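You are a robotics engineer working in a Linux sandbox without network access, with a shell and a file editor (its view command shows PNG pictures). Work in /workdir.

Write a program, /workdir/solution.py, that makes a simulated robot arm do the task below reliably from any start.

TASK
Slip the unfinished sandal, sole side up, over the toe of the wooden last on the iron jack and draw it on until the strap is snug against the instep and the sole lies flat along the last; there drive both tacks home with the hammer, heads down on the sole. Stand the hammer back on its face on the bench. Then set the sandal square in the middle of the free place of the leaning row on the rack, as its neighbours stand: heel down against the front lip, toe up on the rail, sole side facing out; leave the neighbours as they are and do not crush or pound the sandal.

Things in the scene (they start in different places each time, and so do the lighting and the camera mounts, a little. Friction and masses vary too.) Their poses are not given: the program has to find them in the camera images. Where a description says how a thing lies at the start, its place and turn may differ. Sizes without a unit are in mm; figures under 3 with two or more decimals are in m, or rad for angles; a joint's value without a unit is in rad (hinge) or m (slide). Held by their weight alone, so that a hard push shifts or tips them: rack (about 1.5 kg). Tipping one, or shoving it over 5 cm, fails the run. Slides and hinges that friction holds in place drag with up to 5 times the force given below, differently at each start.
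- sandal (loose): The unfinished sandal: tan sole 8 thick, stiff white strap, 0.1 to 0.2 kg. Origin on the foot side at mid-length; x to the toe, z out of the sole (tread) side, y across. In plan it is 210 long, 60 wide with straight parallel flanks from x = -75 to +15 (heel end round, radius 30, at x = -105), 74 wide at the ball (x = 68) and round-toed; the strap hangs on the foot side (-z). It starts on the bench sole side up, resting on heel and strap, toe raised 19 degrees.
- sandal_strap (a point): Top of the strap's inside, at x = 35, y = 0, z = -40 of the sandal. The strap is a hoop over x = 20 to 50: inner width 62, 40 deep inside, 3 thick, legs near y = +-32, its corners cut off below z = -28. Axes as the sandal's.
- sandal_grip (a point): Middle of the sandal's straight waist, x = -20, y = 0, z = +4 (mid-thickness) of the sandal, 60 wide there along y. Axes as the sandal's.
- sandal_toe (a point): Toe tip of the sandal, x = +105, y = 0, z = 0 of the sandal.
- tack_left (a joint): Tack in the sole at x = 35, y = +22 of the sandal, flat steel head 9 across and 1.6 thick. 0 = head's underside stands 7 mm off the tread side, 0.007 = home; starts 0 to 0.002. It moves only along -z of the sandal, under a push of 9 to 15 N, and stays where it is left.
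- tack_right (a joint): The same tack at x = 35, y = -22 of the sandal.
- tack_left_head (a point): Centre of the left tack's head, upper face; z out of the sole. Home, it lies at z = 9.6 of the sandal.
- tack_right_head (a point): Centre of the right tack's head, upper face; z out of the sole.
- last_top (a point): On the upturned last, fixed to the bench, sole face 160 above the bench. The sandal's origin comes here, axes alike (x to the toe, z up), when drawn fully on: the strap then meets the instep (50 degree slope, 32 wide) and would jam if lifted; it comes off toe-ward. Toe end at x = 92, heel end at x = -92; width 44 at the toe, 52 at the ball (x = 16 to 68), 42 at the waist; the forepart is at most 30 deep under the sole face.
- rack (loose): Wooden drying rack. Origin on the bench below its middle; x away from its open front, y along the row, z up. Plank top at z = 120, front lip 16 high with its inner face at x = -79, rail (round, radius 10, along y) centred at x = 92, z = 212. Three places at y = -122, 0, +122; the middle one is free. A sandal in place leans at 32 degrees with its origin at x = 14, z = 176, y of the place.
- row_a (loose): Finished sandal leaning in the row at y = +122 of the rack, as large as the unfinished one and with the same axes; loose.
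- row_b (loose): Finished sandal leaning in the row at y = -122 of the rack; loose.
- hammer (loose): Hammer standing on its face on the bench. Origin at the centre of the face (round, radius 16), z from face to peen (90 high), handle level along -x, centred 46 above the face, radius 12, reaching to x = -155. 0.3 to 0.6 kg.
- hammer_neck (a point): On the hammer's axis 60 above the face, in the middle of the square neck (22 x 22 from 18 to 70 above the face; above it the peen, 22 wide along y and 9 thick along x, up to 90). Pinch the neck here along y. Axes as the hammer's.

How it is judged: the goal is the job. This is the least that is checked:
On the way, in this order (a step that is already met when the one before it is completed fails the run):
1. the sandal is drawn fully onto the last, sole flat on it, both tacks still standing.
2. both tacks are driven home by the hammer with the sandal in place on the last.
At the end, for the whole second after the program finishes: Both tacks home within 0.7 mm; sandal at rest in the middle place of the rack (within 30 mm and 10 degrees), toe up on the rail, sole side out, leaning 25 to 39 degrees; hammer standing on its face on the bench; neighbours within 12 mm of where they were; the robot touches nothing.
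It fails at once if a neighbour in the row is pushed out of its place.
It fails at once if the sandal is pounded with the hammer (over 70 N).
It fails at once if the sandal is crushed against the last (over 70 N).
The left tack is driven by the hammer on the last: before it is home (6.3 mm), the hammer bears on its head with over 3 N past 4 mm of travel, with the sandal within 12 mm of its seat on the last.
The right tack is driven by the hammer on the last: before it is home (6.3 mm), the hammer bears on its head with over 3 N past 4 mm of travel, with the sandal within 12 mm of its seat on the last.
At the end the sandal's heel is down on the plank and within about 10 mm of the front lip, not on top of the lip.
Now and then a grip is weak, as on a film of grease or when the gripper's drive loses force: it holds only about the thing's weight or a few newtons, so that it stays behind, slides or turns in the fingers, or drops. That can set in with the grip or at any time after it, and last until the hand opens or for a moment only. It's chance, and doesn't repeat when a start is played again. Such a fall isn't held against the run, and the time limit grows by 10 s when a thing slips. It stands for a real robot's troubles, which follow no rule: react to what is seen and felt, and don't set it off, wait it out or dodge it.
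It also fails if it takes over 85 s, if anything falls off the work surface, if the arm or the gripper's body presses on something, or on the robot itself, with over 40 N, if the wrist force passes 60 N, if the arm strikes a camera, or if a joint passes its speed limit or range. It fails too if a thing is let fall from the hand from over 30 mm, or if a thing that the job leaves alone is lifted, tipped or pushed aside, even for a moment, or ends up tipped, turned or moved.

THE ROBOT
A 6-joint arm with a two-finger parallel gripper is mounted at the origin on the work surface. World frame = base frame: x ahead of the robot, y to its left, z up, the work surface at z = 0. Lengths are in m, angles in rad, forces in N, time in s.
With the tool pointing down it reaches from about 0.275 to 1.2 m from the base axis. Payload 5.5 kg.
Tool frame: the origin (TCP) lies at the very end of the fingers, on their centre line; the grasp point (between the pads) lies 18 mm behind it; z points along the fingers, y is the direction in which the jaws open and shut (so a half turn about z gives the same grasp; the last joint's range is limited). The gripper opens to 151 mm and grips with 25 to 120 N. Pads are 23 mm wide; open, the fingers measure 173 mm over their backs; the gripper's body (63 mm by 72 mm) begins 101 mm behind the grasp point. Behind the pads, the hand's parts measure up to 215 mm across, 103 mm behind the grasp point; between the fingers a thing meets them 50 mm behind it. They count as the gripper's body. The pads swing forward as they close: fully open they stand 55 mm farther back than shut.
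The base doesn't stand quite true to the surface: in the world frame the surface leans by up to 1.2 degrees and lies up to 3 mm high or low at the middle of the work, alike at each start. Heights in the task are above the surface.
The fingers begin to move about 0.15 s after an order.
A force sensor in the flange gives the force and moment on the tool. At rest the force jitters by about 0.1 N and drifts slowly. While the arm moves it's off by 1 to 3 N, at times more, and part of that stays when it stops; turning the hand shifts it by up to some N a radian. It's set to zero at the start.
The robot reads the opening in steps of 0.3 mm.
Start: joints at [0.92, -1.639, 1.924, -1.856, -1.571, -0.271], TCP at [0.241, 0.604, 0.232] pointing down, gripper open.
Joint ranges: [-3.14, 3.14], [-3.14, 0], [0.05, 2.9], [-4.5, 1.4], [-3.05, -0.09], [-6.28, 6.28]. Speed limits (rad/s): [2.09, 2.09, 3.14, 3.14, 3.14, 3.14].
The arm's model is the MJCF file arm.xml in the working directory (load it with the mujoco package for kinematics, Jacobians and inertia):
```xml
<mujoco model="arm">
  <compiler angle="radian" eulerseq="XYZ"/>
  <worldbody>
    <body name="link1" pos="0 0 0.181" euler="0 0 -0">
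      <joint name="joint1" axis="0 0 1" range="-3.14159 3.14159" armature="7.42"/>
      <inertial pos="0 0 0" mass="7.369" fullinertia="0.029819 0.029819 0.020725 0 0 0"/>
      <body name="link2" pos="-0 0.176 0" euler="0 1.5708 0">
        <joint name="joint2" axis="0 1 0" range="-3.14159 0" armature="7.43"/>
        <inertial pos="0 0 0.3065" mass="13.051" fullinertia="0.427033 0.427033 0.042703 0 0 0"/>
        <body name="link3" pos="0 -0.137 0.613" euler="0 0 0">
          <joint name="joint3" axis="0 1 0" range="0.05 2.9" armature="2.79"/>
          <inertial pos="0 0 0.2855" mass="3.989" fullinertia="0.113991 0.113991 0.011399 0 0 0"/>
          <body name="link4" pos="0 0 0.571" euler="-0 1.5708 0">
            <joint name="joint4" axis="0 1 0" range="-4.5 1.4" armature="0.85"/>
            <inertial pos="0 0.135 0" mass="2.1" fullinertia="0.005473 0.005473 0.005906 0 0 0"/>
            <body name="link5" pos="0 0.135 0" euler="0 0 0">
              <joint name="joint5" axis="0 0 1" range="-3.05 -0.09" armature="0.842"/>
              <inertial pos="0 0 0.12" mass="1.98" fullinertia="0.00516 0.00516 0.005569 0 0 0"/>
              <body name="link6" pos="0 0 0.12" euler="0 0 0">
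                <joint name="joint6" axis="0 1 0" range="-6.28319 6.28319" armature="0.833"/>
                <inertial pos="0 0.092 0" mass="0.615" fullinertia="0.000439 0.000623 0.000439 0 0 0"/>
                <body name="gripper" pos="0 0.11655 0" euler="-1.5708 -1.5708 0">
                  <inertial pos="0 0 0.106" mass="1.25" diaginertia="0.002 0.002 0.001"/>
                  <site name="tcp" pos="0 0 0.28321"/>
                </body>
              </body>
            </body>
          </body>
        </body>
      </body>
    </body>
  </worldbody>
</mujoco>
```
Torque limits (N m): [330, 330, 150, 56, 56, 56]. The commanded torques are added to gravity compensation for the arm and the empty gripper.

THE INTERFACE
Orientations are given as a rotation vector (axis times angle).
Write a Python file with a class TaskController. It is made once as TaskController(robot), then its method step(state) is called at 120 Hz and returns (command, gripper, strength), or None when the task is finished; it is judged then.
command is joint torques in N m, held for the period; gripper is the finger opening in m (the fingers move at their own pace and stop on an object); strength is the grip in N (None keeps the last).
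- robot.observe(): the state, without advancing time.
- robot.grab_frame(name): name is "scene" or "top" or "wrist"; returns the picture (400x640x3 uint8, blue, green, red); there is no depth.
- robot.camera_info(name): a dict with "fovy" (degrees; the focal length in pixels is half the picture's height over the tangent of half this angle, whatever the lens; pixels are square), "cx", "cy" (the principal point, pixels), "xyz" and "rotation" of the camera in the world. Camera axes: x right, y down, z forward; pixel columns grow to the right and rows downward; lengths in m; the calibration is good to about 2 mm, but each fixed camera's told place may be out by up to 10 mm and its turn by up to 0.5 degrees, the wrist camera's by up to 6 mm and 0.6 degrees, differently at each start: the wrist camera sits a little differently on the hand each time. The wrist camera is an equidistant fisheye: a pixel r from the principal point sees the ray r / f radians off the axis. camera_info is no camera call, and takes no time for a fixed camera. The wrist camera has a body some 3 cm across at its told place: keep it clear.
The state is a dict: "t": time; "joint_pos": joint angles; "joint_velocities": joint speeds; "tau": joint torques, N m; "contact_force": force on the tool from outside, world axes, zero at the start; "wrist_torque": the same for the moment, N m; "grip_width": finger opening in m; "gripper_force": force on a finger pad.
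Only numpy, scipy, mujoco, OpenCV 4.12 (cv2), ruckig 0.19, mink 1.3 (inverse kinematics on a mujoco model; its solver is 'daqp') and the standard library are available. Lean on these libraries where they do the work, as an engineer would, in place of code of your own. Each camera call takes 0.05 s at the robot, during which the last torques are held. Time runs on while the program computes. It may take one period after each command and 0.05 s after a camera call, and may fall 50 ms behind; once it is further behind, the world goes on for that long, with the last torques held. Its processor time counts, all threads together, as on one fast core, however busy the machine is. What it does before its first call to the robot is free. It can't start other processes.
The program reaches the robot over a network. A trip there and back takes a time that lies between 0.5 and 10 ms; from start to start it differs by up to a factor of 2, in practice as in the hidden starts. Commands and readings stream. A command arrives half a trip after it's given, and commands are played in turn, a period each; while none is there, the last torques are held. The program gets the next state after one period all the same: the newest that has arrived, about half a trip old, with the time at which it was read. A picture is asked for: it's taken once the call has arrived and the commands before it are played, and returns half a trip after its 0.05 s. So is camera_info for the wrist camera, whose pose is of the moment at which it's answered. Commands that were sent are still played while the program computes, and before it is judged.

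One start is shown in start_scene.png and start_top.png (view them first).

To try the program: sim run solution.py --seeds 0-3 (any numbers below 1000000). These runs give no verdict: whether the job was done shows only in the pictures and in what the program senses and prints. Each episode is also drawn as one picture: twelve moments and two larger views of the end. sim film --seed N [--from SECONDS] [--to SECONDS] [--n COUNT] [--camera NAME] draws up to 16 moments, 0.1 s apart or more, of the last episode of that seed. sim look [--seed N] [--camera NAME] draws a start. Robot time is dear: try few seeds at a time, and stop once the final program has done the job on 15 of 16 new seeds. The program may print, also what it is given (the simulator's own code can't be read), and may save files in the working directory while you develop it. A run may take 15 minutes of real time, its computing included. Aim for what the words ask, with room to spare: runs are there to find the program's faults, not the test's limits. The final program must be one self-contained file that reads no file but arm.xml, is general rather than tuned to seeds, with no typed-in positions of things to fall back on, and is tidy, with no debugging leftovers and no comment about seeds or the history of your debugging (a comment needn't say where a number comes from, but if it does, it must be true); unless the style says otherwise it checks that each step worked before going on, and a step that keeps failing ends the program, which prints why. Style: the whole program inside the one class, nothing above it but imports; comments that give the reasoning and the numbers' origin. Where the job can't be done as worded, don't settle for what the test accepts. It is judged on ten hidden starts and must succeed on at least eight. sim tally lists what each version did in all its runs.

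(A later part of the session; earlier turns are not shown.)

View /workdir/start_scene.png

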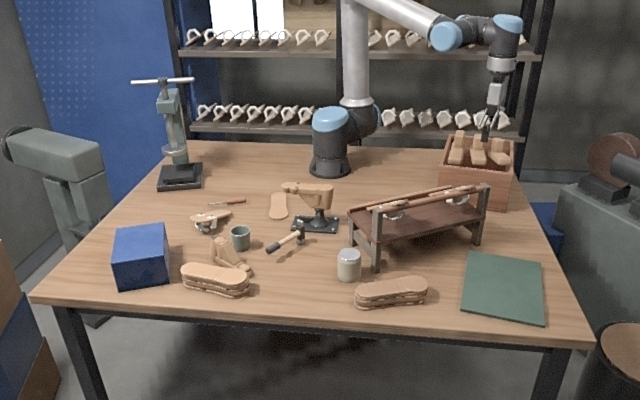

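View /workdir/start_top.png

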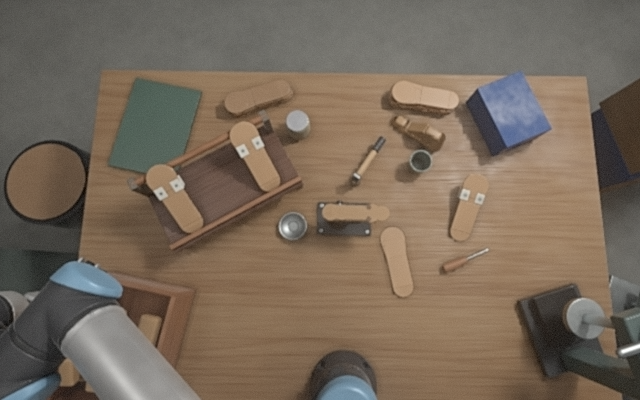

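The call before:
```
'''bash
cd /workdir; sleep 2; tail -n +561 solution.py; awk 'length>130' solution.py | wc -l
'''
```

```text
        if best.share < .85:
            # After a slip or a fall it may lie further off, and tipped, or rolled onto a corner of its strap.
            rough, _ = yield from self.search(shot, 'sandal', guess, (.12, .12), .004, range(-48, 49, 4))
            for pitch, roll in ((0, 0), (0, 28), (0, -28), (14, 0), (-14, 0)):
                other = yield from self.match(shot, 'sandal', rough @ self.pose(pitch=pitch, roll=roll), [10, 10, 15, 10, 10, 5], .016)
                best = max(best, other, key=lambda thing: thing.share)
            if best.share > .45 and again:   # a look from squarely above it settles the matter
                return (yield from self.sight_sandal(best.pose, again=False))
        if best.share > .7:
            self.sandal = best.pose
        return best.share > .7

    def find_hammer(self, expected):
        """Look for the hammer where it should be; failing that, wherever the top camera shows it."""
        self.opening = self.OPENINGS['hammer']
        if (yield from self.sight_hammer(expected)):
            return
        top = yield from self.look_from_above()
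        pose, score = yield from self.search_bench(top, 'hammer', 0)
        if score < .55 or not (yield from self.sight_hammer(pose)):
            raise RuntimeError('the hammer is nowhere to be seen on the bench')

    def sight_hammer(self, guess):
        upright = self.level_on(self.bench, guess)
        yield from self.travel(self.viewpoint(upright @ [-.06, 0, .06, 1], self.heading(upright) + 180))
        shot = yield from self.look()
        seen = yield from self.match(shot, 'hammer', upright, [10, 10, 1, .3, .3, 5], .026)
        merit, pose = seen.share + 2 * seen.score + .1, seen.pose
        if min(seen.share, seen.score) < .8:
            # It may rest on the rim of its face and the butt of its handle, 13 degrees over, or lie on
            # either side. The handle fits all of these; the search's score tells their heads apart.
            rests = [('hammer', upright @ self.pose((-.016, 0, 0), pitch=-13) @ self.pose((.016, 0, 0)), np.eye(4))]
            rests += [(name, upright, self.pose((0, 0, .013), roll=roll) @ self.pose((0, 0, -.046)))
                      for name, roll in (('hammer fallen left', -90), ('hammer fallen right', 90))]
            for name, start, hammer_in_model in rests:
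                other = yield from self.match(shot, name, start, seen.spread, .05, 20)
                if other.share + 2 * other.score > merit:
                    seen, merit, pose = other, other.share + 2 * other.score, other.pose @ hammer_in_model
        found = min(seen.share, seen.score) > .55
        if found:
            self.hammer = pose
        return found

    # ------------------------------------------------------------------ arm

    PERIOD = 1 / 120
    SPEED_LIMITS = np.array([2.09, 2.09, 3.14, 3.14, 3.14, 3.14])
    TORQUE_LIMITS = np.array([330, 330, 150, 56, 56, 56])
    BANDWIDTH = 25   # rad/s; well below what a round trip of up to 10 ms plus a period allows

    def hand_at(self, joints):
        self.data.qpos[:] = joints
        mujoco.mj_kinematics(self.model, self.data)
        hand = np.eye(4)
        hand[:3, :3], hand[:3, 3] = self.data.site_xmat[0].reshape(3, 3), self.data.site_xpos[0]
        return hand

    @property
    def hand(self):
        return self.hand_at(self.state['joint_pos'])

    def joints_for(self, hand, joints):
        """Newton steps from nearby joints, which keeps the arm on its branch."""
        jacobian = np.zeros((6, 6))
        for _ in range(2):
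            error = self.gap(self.hand_at(joints), hand)
            mujoco.mj_comPos(self.model, self.data)
            mujoco.mj_jacSite(self.model, self.data, jacobian[:3], jacobian[3:], 0)
            joints = joints + np.linalg.solve(jacobian, error)
        return joints

    def servo(self):
        """Computed-torque tracking of self.goal. The integral takes up the load and the model's errors."""
        joints = self.joints_for(self.goal, self.joints)
        speeds = (joints - self.joints) / self.PERIOD
        error = self.joints - self.state['joint_pos']
        acceleration = ((speeds - self.speeds) / self.PERIOD + self.BANDWIDTH ** 2 * error
                        + 1.6 * self.BANDWIDTH * (self.speeds - self.state['joint_velocities']))
        self.joints, self.speeds = joints, speeds
        self.data.qpos[:], self.data.qvel[:] = self.state['joint_pos'], speeds
        self.data.qacc[:] = acceleration
        mujoco.mj_inverse(self.model, self.data)   # without gravity: the robot adds that itself
        torque = self.data.qfrc_inverse + self.integral
        push = np.zeros(6)
        mujoco.mj_mulM(self.model, self.data, push, error)
        self.integral += .2 * self.BANDWIDTH ** 3 * push * self.PERIOD
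        self.steady += .12 * (torque - self.steady)
        return np.clip(self.steady if self.coasting else torque, -self.TORQUE_LIMITS, self.TORQUE_LIMITS)

    def wait(self, seconds):
        for _ in range(round(seconds / self.PERIOD)):
            yield

    def duration(self, start, end, joints, pace):
        """Time for one minimum-jerk leg (peak speed 1.875, peak acceleration 5.77 times the mean), and its end joints."""
        step = self.gap(start, end)
        distance, angle = np.linalg.norm(step[:3]), np.linalg.norm(step[3:])
        seconds = max(.25, distance / .4, angle / 1.2, np.sqrt(5.77 * distance / 2.5), np.sqrt(5.77 * angle / 8)) / pace
        for part in np.arange(1, 9) / 8:
            previous, joints = joints, self.joints_for(self.nudged(start, part * step), joints)
            seconds = max(seconds, 1.875 * 8 * np.max(abs(joints - previous) / (.7 * self.SPEED_LIMITS)))
            if np.any(joints < self.model.jnt_range[:, 0] + .05) or np.any(joints > self.model.jnt_range[:, 1] - .05):
                raise RuntimeError('a move would leave the joint ranges')
        return seconds, joints

    def watch_load(self):
        """Fingers that run shut have lost their load: note where, and open before they seize the last instead."""
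        if self.load and self.lost_at is None and self.state['grip_width'] < max(self.WIDTHS[self.load] - .008, .002):
            self.lost_at = self.hand @ self.held
            self.opening, self.strength = self.OPENINGS[self.load], 25

    def insist_on_load(self):
        if self.lost_at is not None:
            raise self.Mishap(f'the {self.load} is out of the fingers')

    def move(self, *waypoints, pace=1.0):
        """Straight legs through the waypoints, overlapped a little so that the hand does not stop at corners.

        If the load is lost on the way, the hand brakes along the path.
        """
        self.insist_on_load()
        start, joints, legs, end, before = self.goal, self.joints, [], 0, 0
        for a, b in zip((start, *waypoints), waypoints):
            if np.allclose(a, b, atol=1e-5):
                continue
            seconds, joints = self.duration(a, b, joints, pace)
            begin = end - .35 * min(seconds, before)
            legs.append((begin, seconds, self.gap(a, b)))
            end, before = begin + seconds, seconds
        now, rate = 0, 1
        while now < end and rate > 0:
            if self.lost_at is not None:
                rate -= self.PERIOD / .3
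            now += rate * self.PERIOD
            self.goal = start
            for begin, seconds, step in legs:
                u = min(max((now - begin) / seconds, 0), 1)
                self.goal = self.nudged(self.goal, step * u ** 3 * (10 - 15 * u + 6 * u * u))
            yield
        self.insist_on_load()

    def feel(self, direction, distance, speed, force, give=0):
        """Creep along a direction until that is resisted with `force`; returns whether it was.

        The sensor's bias wanders by many newtons as the hand turns, so it is zeroed here, at rest.
        With `give`, the hand yields up to that far to side forces above the sensor's 3 N of error.
        """
        yield from self.wait(.08)
        readings = []
        for _ in range(12):
            readings.append(self.state['contact_force'])
            yield
        bias, integral = np.mean(readings, axis=0), self.integral.copy()
        start, aside, travelled, pace = self.goal, np.zeros(3), 0, 0
        while travelled < distance:
            readings.append(self.state['contact_force'])
            felt = np.mean(readings[-5:], axis=0) - bias
            if -felt @ direction > force:
                # Stay where the hand is, not where it was sent, so that the push ends here.
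                self.joints, self.speeds = self.state['joint_pos'].copy(), np.zeros(6)
                self.goal, self.integral = self.hand, integral
                return True
            self.insist_on_load()
            side = felt - (felt @ direction) * direction
            aside = np.clip(aside + .001 * self.PERIOD * side * max(0, 1 - 3 / (np.linalg.norm(side) + 1e-9)), -give, give)
            ramp = speed / .12
            pace = min(speed, pace + ramp * self.PERIOD, np.sqrt(2 * ramp * (distance - travelled)))
            travelled += pace * self.PERIOD
            self.goal = self.shifted(start, direction * travelled + aside)
            yield
        return False

    def set_fingers(self, opening):
        self.opening, self.load, self.lost_at = opening, None, None
        deadline = self.state['t'] + 1.5
        while abs(self.state['grip_width'] - opening) > .002:
            if self.state['t'] > deadline:
                raise RuntimeError('the fingers do not move')
            yield

    def grip(self, name, pose):
        """Close on a thing that lies at `pose`.

        The pads swing forward as they squeeze and would thump the thing on its support, so they land
        softly, and the force is then raised by degrees while the hand backs off by their 0.6 mm of swing.
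        """
        self.opening, self.strength = 0, 25
        yield from self.wait(.2)
        widths = []
        while len(widths) < 10 or widths[-10] - widths[-1] > .0004:
            widths.append(self.state['grip_width'])
            yield
        start = self.goal
        for part in np.linspace(0, 1, 24):
            self.strength = 25 + part * (self.STRENGTHS[name] - 25)
            self.goal = self.shifted(start, -.0006 * part * start[:3, 2])
            yield
        yield from self.wait(.1)
        if abs(self.state['grip_width'] - self.WIDTHS[name]) > .006:
            yield from self.set_fingers(self.OPENINGS[name])
            raise self.Mishap(f'the fingers missed the {name}')
        self.load, self.held = name, inv(self.hand) @ pose

    def look(self, camera='wrist'):
        """Take a picture at rest. The torque held meanwhile is the recent mean, free of servo noise."""
        yield from self.wait(.2)
        self.coasting = True
        yield
        self.coasting = False
        hand, opening = self.hand, self.state['grip_width']
        picture = self.robot.grab_frame(camera)
        self.state = self.robot.observe()
        return self.make_shot(picture, self.cameras[camera], hand if camera == 'wrist' else None, opening)

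    # ------------------------------------------------------------------ geometry

    @staticmethod
    def pose(xyz=(0, 0, 0), yaw=0, pitch=0, roll=0):
        """4x4 pose from a place in m and turns in degrees (a negative pitch raises +x)."""
        pose = np.eye(4)
        pose[:3, :3] = Rotation.from_euler('ZYX', [yaw, pitch, roll], degrees=True).as_matrix()
        pose[:3, 3] = xyz
        return pose

    @staticmethod
    def nudged(pose, step):
        """The pose shifted by step[:3] and turned about its own origin by step[3:], in the parent's axes."""
        moved = pose.copy()
        moved[:3, 3] += step[:3]
        moved[:3, :3] = Rotation.from_rotvec(step[3:]).as_matrix() @ pose[:3, :3]
        return moved

    @staticmethod
    def gap(start, end):
        """The step that nudges start into end."""
        turn = Rotation.from_matrix(end[:3, :3] @ start[:3, :3].T).as_rotvec()
        return np.concatenate([end[:3, 3] - start[:3, 3], turn])

    @staticmethod
    def heading(pose):
        """Direction of the pose's x axis in plan, degrees."""
        return np.degrees(np.arctan2(pose[1, 0], pose[0, 0]))

    @staticmethod
    def tilt(pose):
        """Angle between the pose's z axis and its parent's, degrees."""
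        return np.degrees(np.arccos(min(pose[2, 2], 1)))

    @staticmethod
    def shifted(pose, shift):
        pose = pose.copy()
        pose[:3, 3] += shift
        return pose

    @staticmethod
    def raised(pose, height=0, at_least=-np.inf):
        pose = pose.copy()
        pose[2, 3] = max(pose[2, 3] + height, at_least)
        return pose

    def level_on(self, base, pose, height=0):
        """The pose with its place and heading kept, but level with `base` and `height` above it."""
        local = inv(base) @ pose
        return base @ self.pose((*local[:2, 3], height), self.heading(local))

    def in_row(self, y=0):
        """A sandal in its place, in the rack's frame."""
        return self.pose((.014, y, .176), pitch=-32)

    # ------------------------------------------------------------------ edge models

    def build_models(self):
        """Each thing as points on its visible edges, written in mm.

        A row holds: place (3), direction of the edge with the inside on its left (3), radius (of a
        round bar, whose outline depends on the view), whether the inside is brighter and greyer
        than the outside (+1, -1, or 0 for either), and half the height of a side face (3), whose
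        upper or lower edge makes the outline. Sizes that the task does not give (tabs, bevels,
        studs, jack plate, hammer grip, lip, pots) were measured in camera pictures.
        """
        def line(a, b, bright, grey=0, radius=0, pitch=6):
            a, b = np.array(a, float), np.array(b, float)
            length = np.linalg.norm(b - a)
            count = max(2, round(length / pitch))
            return [[*(a + (b - a) * (i + .5) / count), *(b - a) / length, radius, bright, grey]
                    for i in range(count)]

        def arc(x, y, z, r, start, end, bright, grey=0, pitch=6, radius=0):
            count = round(np.radians(end - start) * r / pitch)
            angles = np.radians(start + (end - start) * (np.arange(count) + .5) / count)
            return [[x + r * np.cos(a), y + r * np.sin(a), z, -np.sin(a), np.cos(a), 0, radius, bright, grey]
                    for a in angles]

        def rectangle(x0, x1, y0, y1, z, bright, grey, pitch=6, inset=2):
            return (line((x0 + inset, y0, z), (x1 - inset, y0, z), bright, grey, 0, pitch)
                    + line((x1, y0 + inset, z), (x1, y1 - inset, z), bright, grey, 0, pitch)
                    + line((x1 - inset, y1, z), (x0 + inset, y1, z), bright, grey, 0, pitch)
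                    + line((x0, y1 - inset, z), (x0, y0 + inset, z), bright, grey, 0, pitch))

< truncated lines 300-311 >
...46, 16), (11, -28, 22), (11, 24, 23), (4, 24, 23), (4, 44, 22), (0, 44, 22)]
            corners = [(x, side * y, z) for x, y, z in half + [(-x, y, z) for x, y, z in half[-2::-1]]][::side]
            head = [p for a, b in itertools.pairwise(corners) for p in line(a, b, 0, 1, pitch=3)]
            return in_metres(handle(12) + [p for p in head if p[0] > 0 or abs(p[1]) > 12])

        def in_metres(rows, side=0):
            return np.array([[*row, 0, 0, side / 2] for row in rows]) / [1e3, 1e3, 1e3, 1, 1, 1, 1e3, 1, 1, 1e3, 1e3, 1e3]

        def placed(edges, pose):
            turn = pose[:3, :3].T
            return np.c_[edges[:, :3] @ turn + pose[:3, 3], edges[:, 3:6] @ turn, edges[:, 6:9], edges[:, 9:] @ turn]

        # Glare can make the bench brighter than the sole, so wooden and leather outlines take either sign.
        # The sole's rim is a 5 mm side face between bevels of 1.5 mm.
        sole = in_metres(arc(-75, 0, 4, 28.5, 90, 270, 0, 0, 8, 1.5) + flanks(-75, 15, 28.5, 4, 0, 0, 1.5, 8)
                         + arc(68, 0, 4, 35.5, -100, 100, 0, 0, 6, 1.5), side=5)
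        tabs = in_metres(rectangle(20, 50, 11, 34.3, 8.3, 1, 1, 4) + rectangle(20, 50, -34.3, -11, 8.3, 1, 1, 4))
        sandal = np.vstack([sole, tabs])
        last = in_metres(
            arc(35, 16, 0, 7, 0, 360, -1, 0, 3) + arc(35, -16, 0, 7, 0, 360, -1, 0, 3)
            + arc(-68, 0, 0, 22, 75, 285, 0, 0, 3) + arc(69.5, 0, 0, 20, -100, 100, 0, 0, 3)
            + arc(42, 0, 0, 24, 50, 85, 0, 0, 3) + arc(42, 0, 0, 24, 275, 310, 0, 0, 3)
            + rectangle(-109, 59, -51, 51, -156.5, -1, 1, 9)
            + [p for x in (-94.5, 44.5) for y in (-38.4, 38.4) for p in arc(x, y, -141.5, 5.8, 0, 360, 1)])
        hammer = in_metres(handle(46) + rectangle(-3.5, 3.5, -10.2, 10.2, 90, 0, 1, 3, 1))
        # In the hand the head and the butt are hidden; the light rings on the grip give the distance instead.
        rings = in_metres([p for x in range(-111, -148, -9) for side in (-1, 1)
                           for p in line((x + 1.4 * side, -4 * side, 57.5), (x + 1.4 * side, 4 * side, 57.5), 1, pitch=2)])
        rack = in_metres(
            line((-79, -80, 136), (-79, 80, 136), 1, pitch=8) + line((-92, 190, 136), (-92, -190, 136), 0, pitch=16)
            + line((92, 75, 212), (92, -75, 212), 0, 0, 10, 10) + line((92, -75, 212), (92, 75, 212), 0, 0, 10, 10))
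        row = [placed(sandal, self.in_row(y)) for y in (-.122, .122)]
        return {'sandal': sandal, 'last': last, 'hammer': hammer,
                'held hammer': np.vstack([hammer[hammer[:, 0] < -.015], rings]),
                'hammer fallen left': fallen_hammer(1), 'hammer fallen right': fallen_hammer(-1),
                'rack': rack, 'row': np.vstack([rack, *row]), 'pot': in_metres(arc(0, 0, 78, 31, 0, 360, 0, 1))}

    # ------------------------------------------------------------------ vision

    BLOOM = .25  # pixels by which bright areas spread into dark ones (measured)

    def make_shot(self, picture, info, hand=None, opening=0):
        """A picture as brightness and greyness maps, with its lens. Wrist shots carry the hand's pose."""
        colour = cv2.GaussianBlur(picture.astype(np.float32), (0, 0), .7)
        total = colour[..., 0] + colour[..., 1] + colour[..., 2]
        maps = cv2.merge([total / np.median(total[::8, ::8]), (colour[..., 0] - colour[..., 2]) / (total + 30)])
        shot = SimpleNamespace(maps=maps, hand=hand, fixed=self.camera_pose(info), centre=np.array([info['cx'], info['cy']]),
                               focal=len(picture) / 2 / np.tan(np.radians(info['fovy']) / 2))
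        if hand is not None:
            # The hand fills the picture below the fingertips, but for the gap between the pads.
            tips = np.array([[.0115, side * opening / 2, -self.setback(opening)] for side in (-1, 1)])
            (left, row), (right, _) = self.project(shot, tips @ hand[:3, :3].T + hand[:3, 3])
            row, left, right = int(row) - 4, int(left) + 12, int(right) - 12
            maps[row:, :left] = maps[row:, right:] = maps[row + 46:] = np.nan
        return shot

    @staticmethod
    def setback(opening):
        """How far the fingertips stand behind the TCP: they swing on 80 mm links (55 mm at full opening)."""
        return .08 - np.sqrt(.08 ** 2 - (opening / 2) ** 2)

    def camera_pose(self, info):
        return self.nudged(np.eye(4), np.r_[info['xyz'], info['rotation']])

    def eye(self, shot):
        return shot.fixed if shot.hand is None else shot.hand @ self.mount

    def project(self, shot, points):
        eye = self.eye(shot)
        ray = (points - eye[:3, 3]) @ eye[:3, :3]
        if shot.hand is None:
            scale = 1 / ray[..., 2]
        else:
            off_axis = np.hypot(ray[..., 0], ray[..., 1]) + 1e-9
            scale = np.arctan2(off_axis, ray[..., 2]) / off_axis
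        return shot.centre + shot.focal * scale[..., None] * ray[..., :2]

    @staticmethod
    def sample(maps, pixels):
        return cv2.remap(maps, pixels.astype(np.float32), None, cv2.INTER_LINEAR,
                         borderMode=cv2.BORDER_CONSTANT, borderValue=(np.nan,) * 4)

    def search(self, shot, name, guess, span, cell, turns):
        """Best place of a model over level shifts of +-span (x, y) and the given turns about the vertical.

        The picture is redrawn in plan at each height of the model; the score is the mean agreement of
        the picture's gradients with the model's edges. Gradients saturate, so that one strong edge of
        something else counts no more than a faint right one. Returns the pose and the score.
        The work is cut into slices of a few ms, so that the servo keeps running meanwhile.
        """
        edges = self.models[name]
        points = edges[:, :3] @ guess[:3, :3].T
        along = edges[:, 3:6] @ guess[:3, :3].T
        inward = np.c_[-along[:, 1], along[:, 0]]
        inward /= np.linalg.norm(inward, axis=1, keepdims=True) + 1e-9
        plan = points[:, :2] - inward * edges[:, 6:7]
        layers = np.round(points[:, 2] / .012).astype(int)
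        margin = int(np.linalg.norm(plan, axis=1).max() / cell) + 2
        nx, ny = (int(s / cell) for s in span)
        grid = np.mgrid[-nx - margin:nx + margin + 1, -ny - margin:ny + margin + 1].transpose(1, 2, 0) * cell
        slopes = {}
        for layer in set(layers):
            height = np.full(grid.shape[:2] + (1,), points[layers == layer, 2].mean())
            maps = self.sample(shot.maps, self.project(shot, np.dstack([grid, height]) + guess[:3, 3]))
            maps = cv2.GaussianBlur(maps, (5, 5), .8)
            dx, dy = (cv2.Sobel(maps, -1, *order, scale=1 / 8) for order in ((0, 1), (1, 0)))
            size = np.sqrt(dx * dx + dy * dy + np.float32([.04, .012]) ** 2)
            slopes[layer] = np.nan_to_num(dx / size), np.nan_to_num(dy / size)
            yield from self.wait(self.PERIOD * (1 + height.size // 50000))

        @functools.cache
        def agreement(layer, sector, bright, grey):
            angle = sector * np.pi / 8
            slope = slopes[layer][0] * np.float32(np.cos(angle)) + slopes[layer][1] * np.float32(np.sin(angle))
            by_brightness = bright * slope[..., 0] if bright else abs(slope[..., 0])
            return .4 * by_brightness + .8 * grey * slope[..., 1] if grey else .8 * by_brightness

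        best, found, work = -np.inf, guess, 0
        kinds = edges[:, 7:9].astype(int).tolist()
        for turn in np.radians(turns):
            spin = np.array([[np.cos(turn), np.sin(turn)], [-np.sin(turn), np.cos(turn)]])
            cells = (np.round(plan @ spin / cell).astype(int) + margin).tolist()
            sectors = np.round((np.arctan2(inward[:, 1], inward[:, 0]) + turn) * 8 / np.pi).astype(int) % 16
            score = np.zeros((2 * nx + 1, 2 * ny + 1), np.float32)
            for (i, j), layer, sector, kind in zip(cells, layers.tolist(), sectors.tolist(), kinds):
                score += agreement(layer, sector, *kind)[i:i + 2 * nx + 1, j:j + 2 * ny + 1]
            if score.max() > best:
                best = score.max()
                i, j = np.unravel_index(score.argmax(), score.shape)
                found = self.nudged(guess, np.array([(i - nx) * cell, (j - ny) * cell, 0, 0, 0, turn]))
            work += len(edges) * (score.size + 8000)
            while work > 2e7:
                work -= 2e7
                yield
        return found, best / len(edges)

    def match_edges(self, shot, name, pose, reach):
        """Look up to `reach` pixels either side of each model edge for the picture's edge.

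        Returns, for the points in view: their world places, the pixels they move per metre (a
        vector), how many pixels outward the picture's edge lies, and its weight (0 if there is none).
        """
        edges = self.models[name]
        camera = self.eye(shot)[:3, 3]
        if name == 'last':
            # The wooden body hides part of the jack's plate: drop what is seen through it.
            local = (camera - pose[:3, 3]) @ pose[:3, :3]
            hidden = np.zeros(len(edges), bool)
            for z in (0, -.03, -.06, -.09):
                cut = edges[:, :3] + (local - edges[:, :3]) * ((z - edges[:, 2]) / (local[2] - edges[:, 2]))[:, None]
                hidden |= (abs(cut[:, 1]) < .029) & (cut[:, 0] > -.096) & (cut[:, 0] < .096 + z)
            edges = edges[~hidden | (edges[:, 2] > -.1)]
        points = edges[:, :3] @ pose[:3, :3].T + pose[:3, 3]
        along = edges[:, 3:6] @ pose[:3, :3].T
        outward = np.cross(points - camera, along)
        outward /= np.linalg.norm(outward, axis=1, keepdims=True)
        side = edges[:, 9:] @ pose[:3, :3].T
        points += outward * edges[:, 6:7] + side * np.sign(np.sum(side * outward, axis=1, keepdims=True))
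        pixel, ahead, aside = self.project(shot, np.array([points, points + 1e-4 * along, points + 1e-4 * outward]))
        normal = (ahead - pixel)[:, ::-1] * [-1, 1]
        normal /= np.linalg.norm(normal, axis=1, keepdims=True)
        gain = np.sum((aside - pixel) * normal, axis=1) / 1e-4
        normal *= np.sign(gain)[:, None]
        offsets = np.arange(-reach - 1, reach + 1.1, .5)
        profile = self.sample(shot.maps, pixel[:, None] + offsets[:, None] * normal[:, None])[..., 0]
        seen = np.isfinite(profile).all(axis=1)
        fall = np.nan_to_num(profile[:, :-2] - profile[:, 2:])
        strength = np.where(edges[:, 7:8] == 0, abs(fall), edges[:, 7:8] * fall)
        before, here, after, offsets = strength[:, :-2], strength[:, 1:-1], strength[:, 2:], offsets[2:-2]
        peaks = np.where((here >= before) & (here > after) & (here > .012), here, 0)
        merit = peaks / (peaks + .1) / (1 + .5 * (offsets / reach) ** 2)
        pick = np.arange(len(edges)), merit.argmax(axis=1)
        bend = np.minimum(before[pick] - 2 * here[pick] + after[pick], -1e-6)
        miss = offsets[pick[1]] + (.25 * (before[pick] - after[pick]) / bend).clip(-.25, .25)
        miss -= self.BLOOM * np.sign(fall[:, 1:-1][pick])
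        weight = (peaks[pick] / .06).clip(0, 1)
        return points[seen], (outward * abs(gain)[:, None])[seen], miss[seen], weight[seen]

    def thing(self, name, pose, spread, shots):
        """A thing to be fitted. spread: how far it may lie from `pose`, (mm, mm, mm, deg, deg, deg) in its own axes."""
        return SimpleNamespace(name=name, pose=pose, guess=pose, spread=spread, shots=shots, share=0)

    def fit(self, things, calibrate=False, reaches=(6, 6, 4, 3, 2, 2, 2)):
        """Refine poses on the edges in wrist shots (Gauss-Newton, Cauchy weights).

        With calibrate, the camera's seat on the hand is refined too: its error turns with the hand
        while the things stay put, so views at different turns tell the two apart.
        Each thing's `share` becomes the share of its points in view that lie on an edge.
        """
        units = np.repeat([.001, np.pi / 180], 3)
        prior = block_diag(*(np.kron(np.eye(2), t.guess[:3, :3].T) / (units * t.spread)[:, None] for t in things),
                           np.diag(1 / (units * ([4, 4, 4, .4, .4, .4] if calibrate else 1e-4))))
        for turn, reach in enumerate(reaches):
            rows = [prior]
            wanted = [prior @ np.concatenate([self.gap(t.pose, t.guess) for t in things]
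                                             + [self.gap(self.mount, self.told_mount) * calibrate])]
            for i, thing in enumerate(things):
                on_edge = []
                for shot in thing.shots:
                    # Uncalibrated views disagree by more than the reach, so each starts from its own fit.
                    start = shot.own_fit if calibrate and turn == 0 else thing.pose
                    points, gain, miss, weight = self.match_edges(shot, thing.name, start, reach)
                    trust = np.sqrt(weight / (1 + (miss / (.3 * reach)) ** 2))
                    shift = thing.pose @ inv(start) - np.eye(4)
                    miss = miss - np.sum(gain * (points @ shift[:3, :3].T + shift[:3, 3]), axis=1)
                    jacobian = np.zeros((len(points), len(prior)))
                    jacobian[:, 6 * i:6 * i + 6] = np.c_[gain, np.cross(points - thing.pose[:3, 3], gain)]
                    axes = shot.hand[:3, :3]
                    jacobian[:, -6:] = -np.c_[gain @ axes, np.cross(points - self.eye(shot)[:3, 3], gain) @ axes]
                    rows.append(jacobian * trust[:, None])
                    wanted.append(miss * trust)
                    on_edge.extend((abs(miss) < 1) & (weight > 0))
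                thing.share = sum(on_edge) / max(len(on_edge), 30)
            jacobian = np.vstack(rows)
            steps = np.linalg.solve(jacobian.T @ jacobian, jacobian.T @ np.concatenate(wanted)).reshape(-1, 6)
            for thing, step in zip(things, steps):
                thing.pose = self.nudged(thing.pose, step)
            self.mount = self.nudged(self.mount, steps[-1])

    def match(self, shot, name, guess, spread, span=.03, turn=8):
        """Search near a guess in a wrist shot, then fit."""
        pose, score = yield from self.search(shot, name, guess, (span, span), .002, np.arange(-turn, turn + 1, 2))
        thing = self.thing(name, pose, spread, [shot])
        thing.score = score
        self.fit([thing])
        yield
        return thing

    def outline(self, name, pose):
        return self.models[name][:, :3] @ pose[:3, :3].T + pose[:3, 3]

    def blank(self, shot, name, pose):
        """Hide a thing from later searches of the shot."""
        outline = self.project(shot, self.outline(name, pose))
        cv2.fillConvexPoly(shot.maps, cv2.convexHull(outline.astype(np.int32)), (np.nan, np.nan))

    def search_bench(self, shot, name, height, pitch=0, turns=range(0, 360, 4)):
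        """Search a top shot over all of the bench that the arm can work on."""
        return (yield from self.search(shot, name, self.pose((.57, 0, height), pitch=pitch), (.3, .58), .004, turns))
4
```

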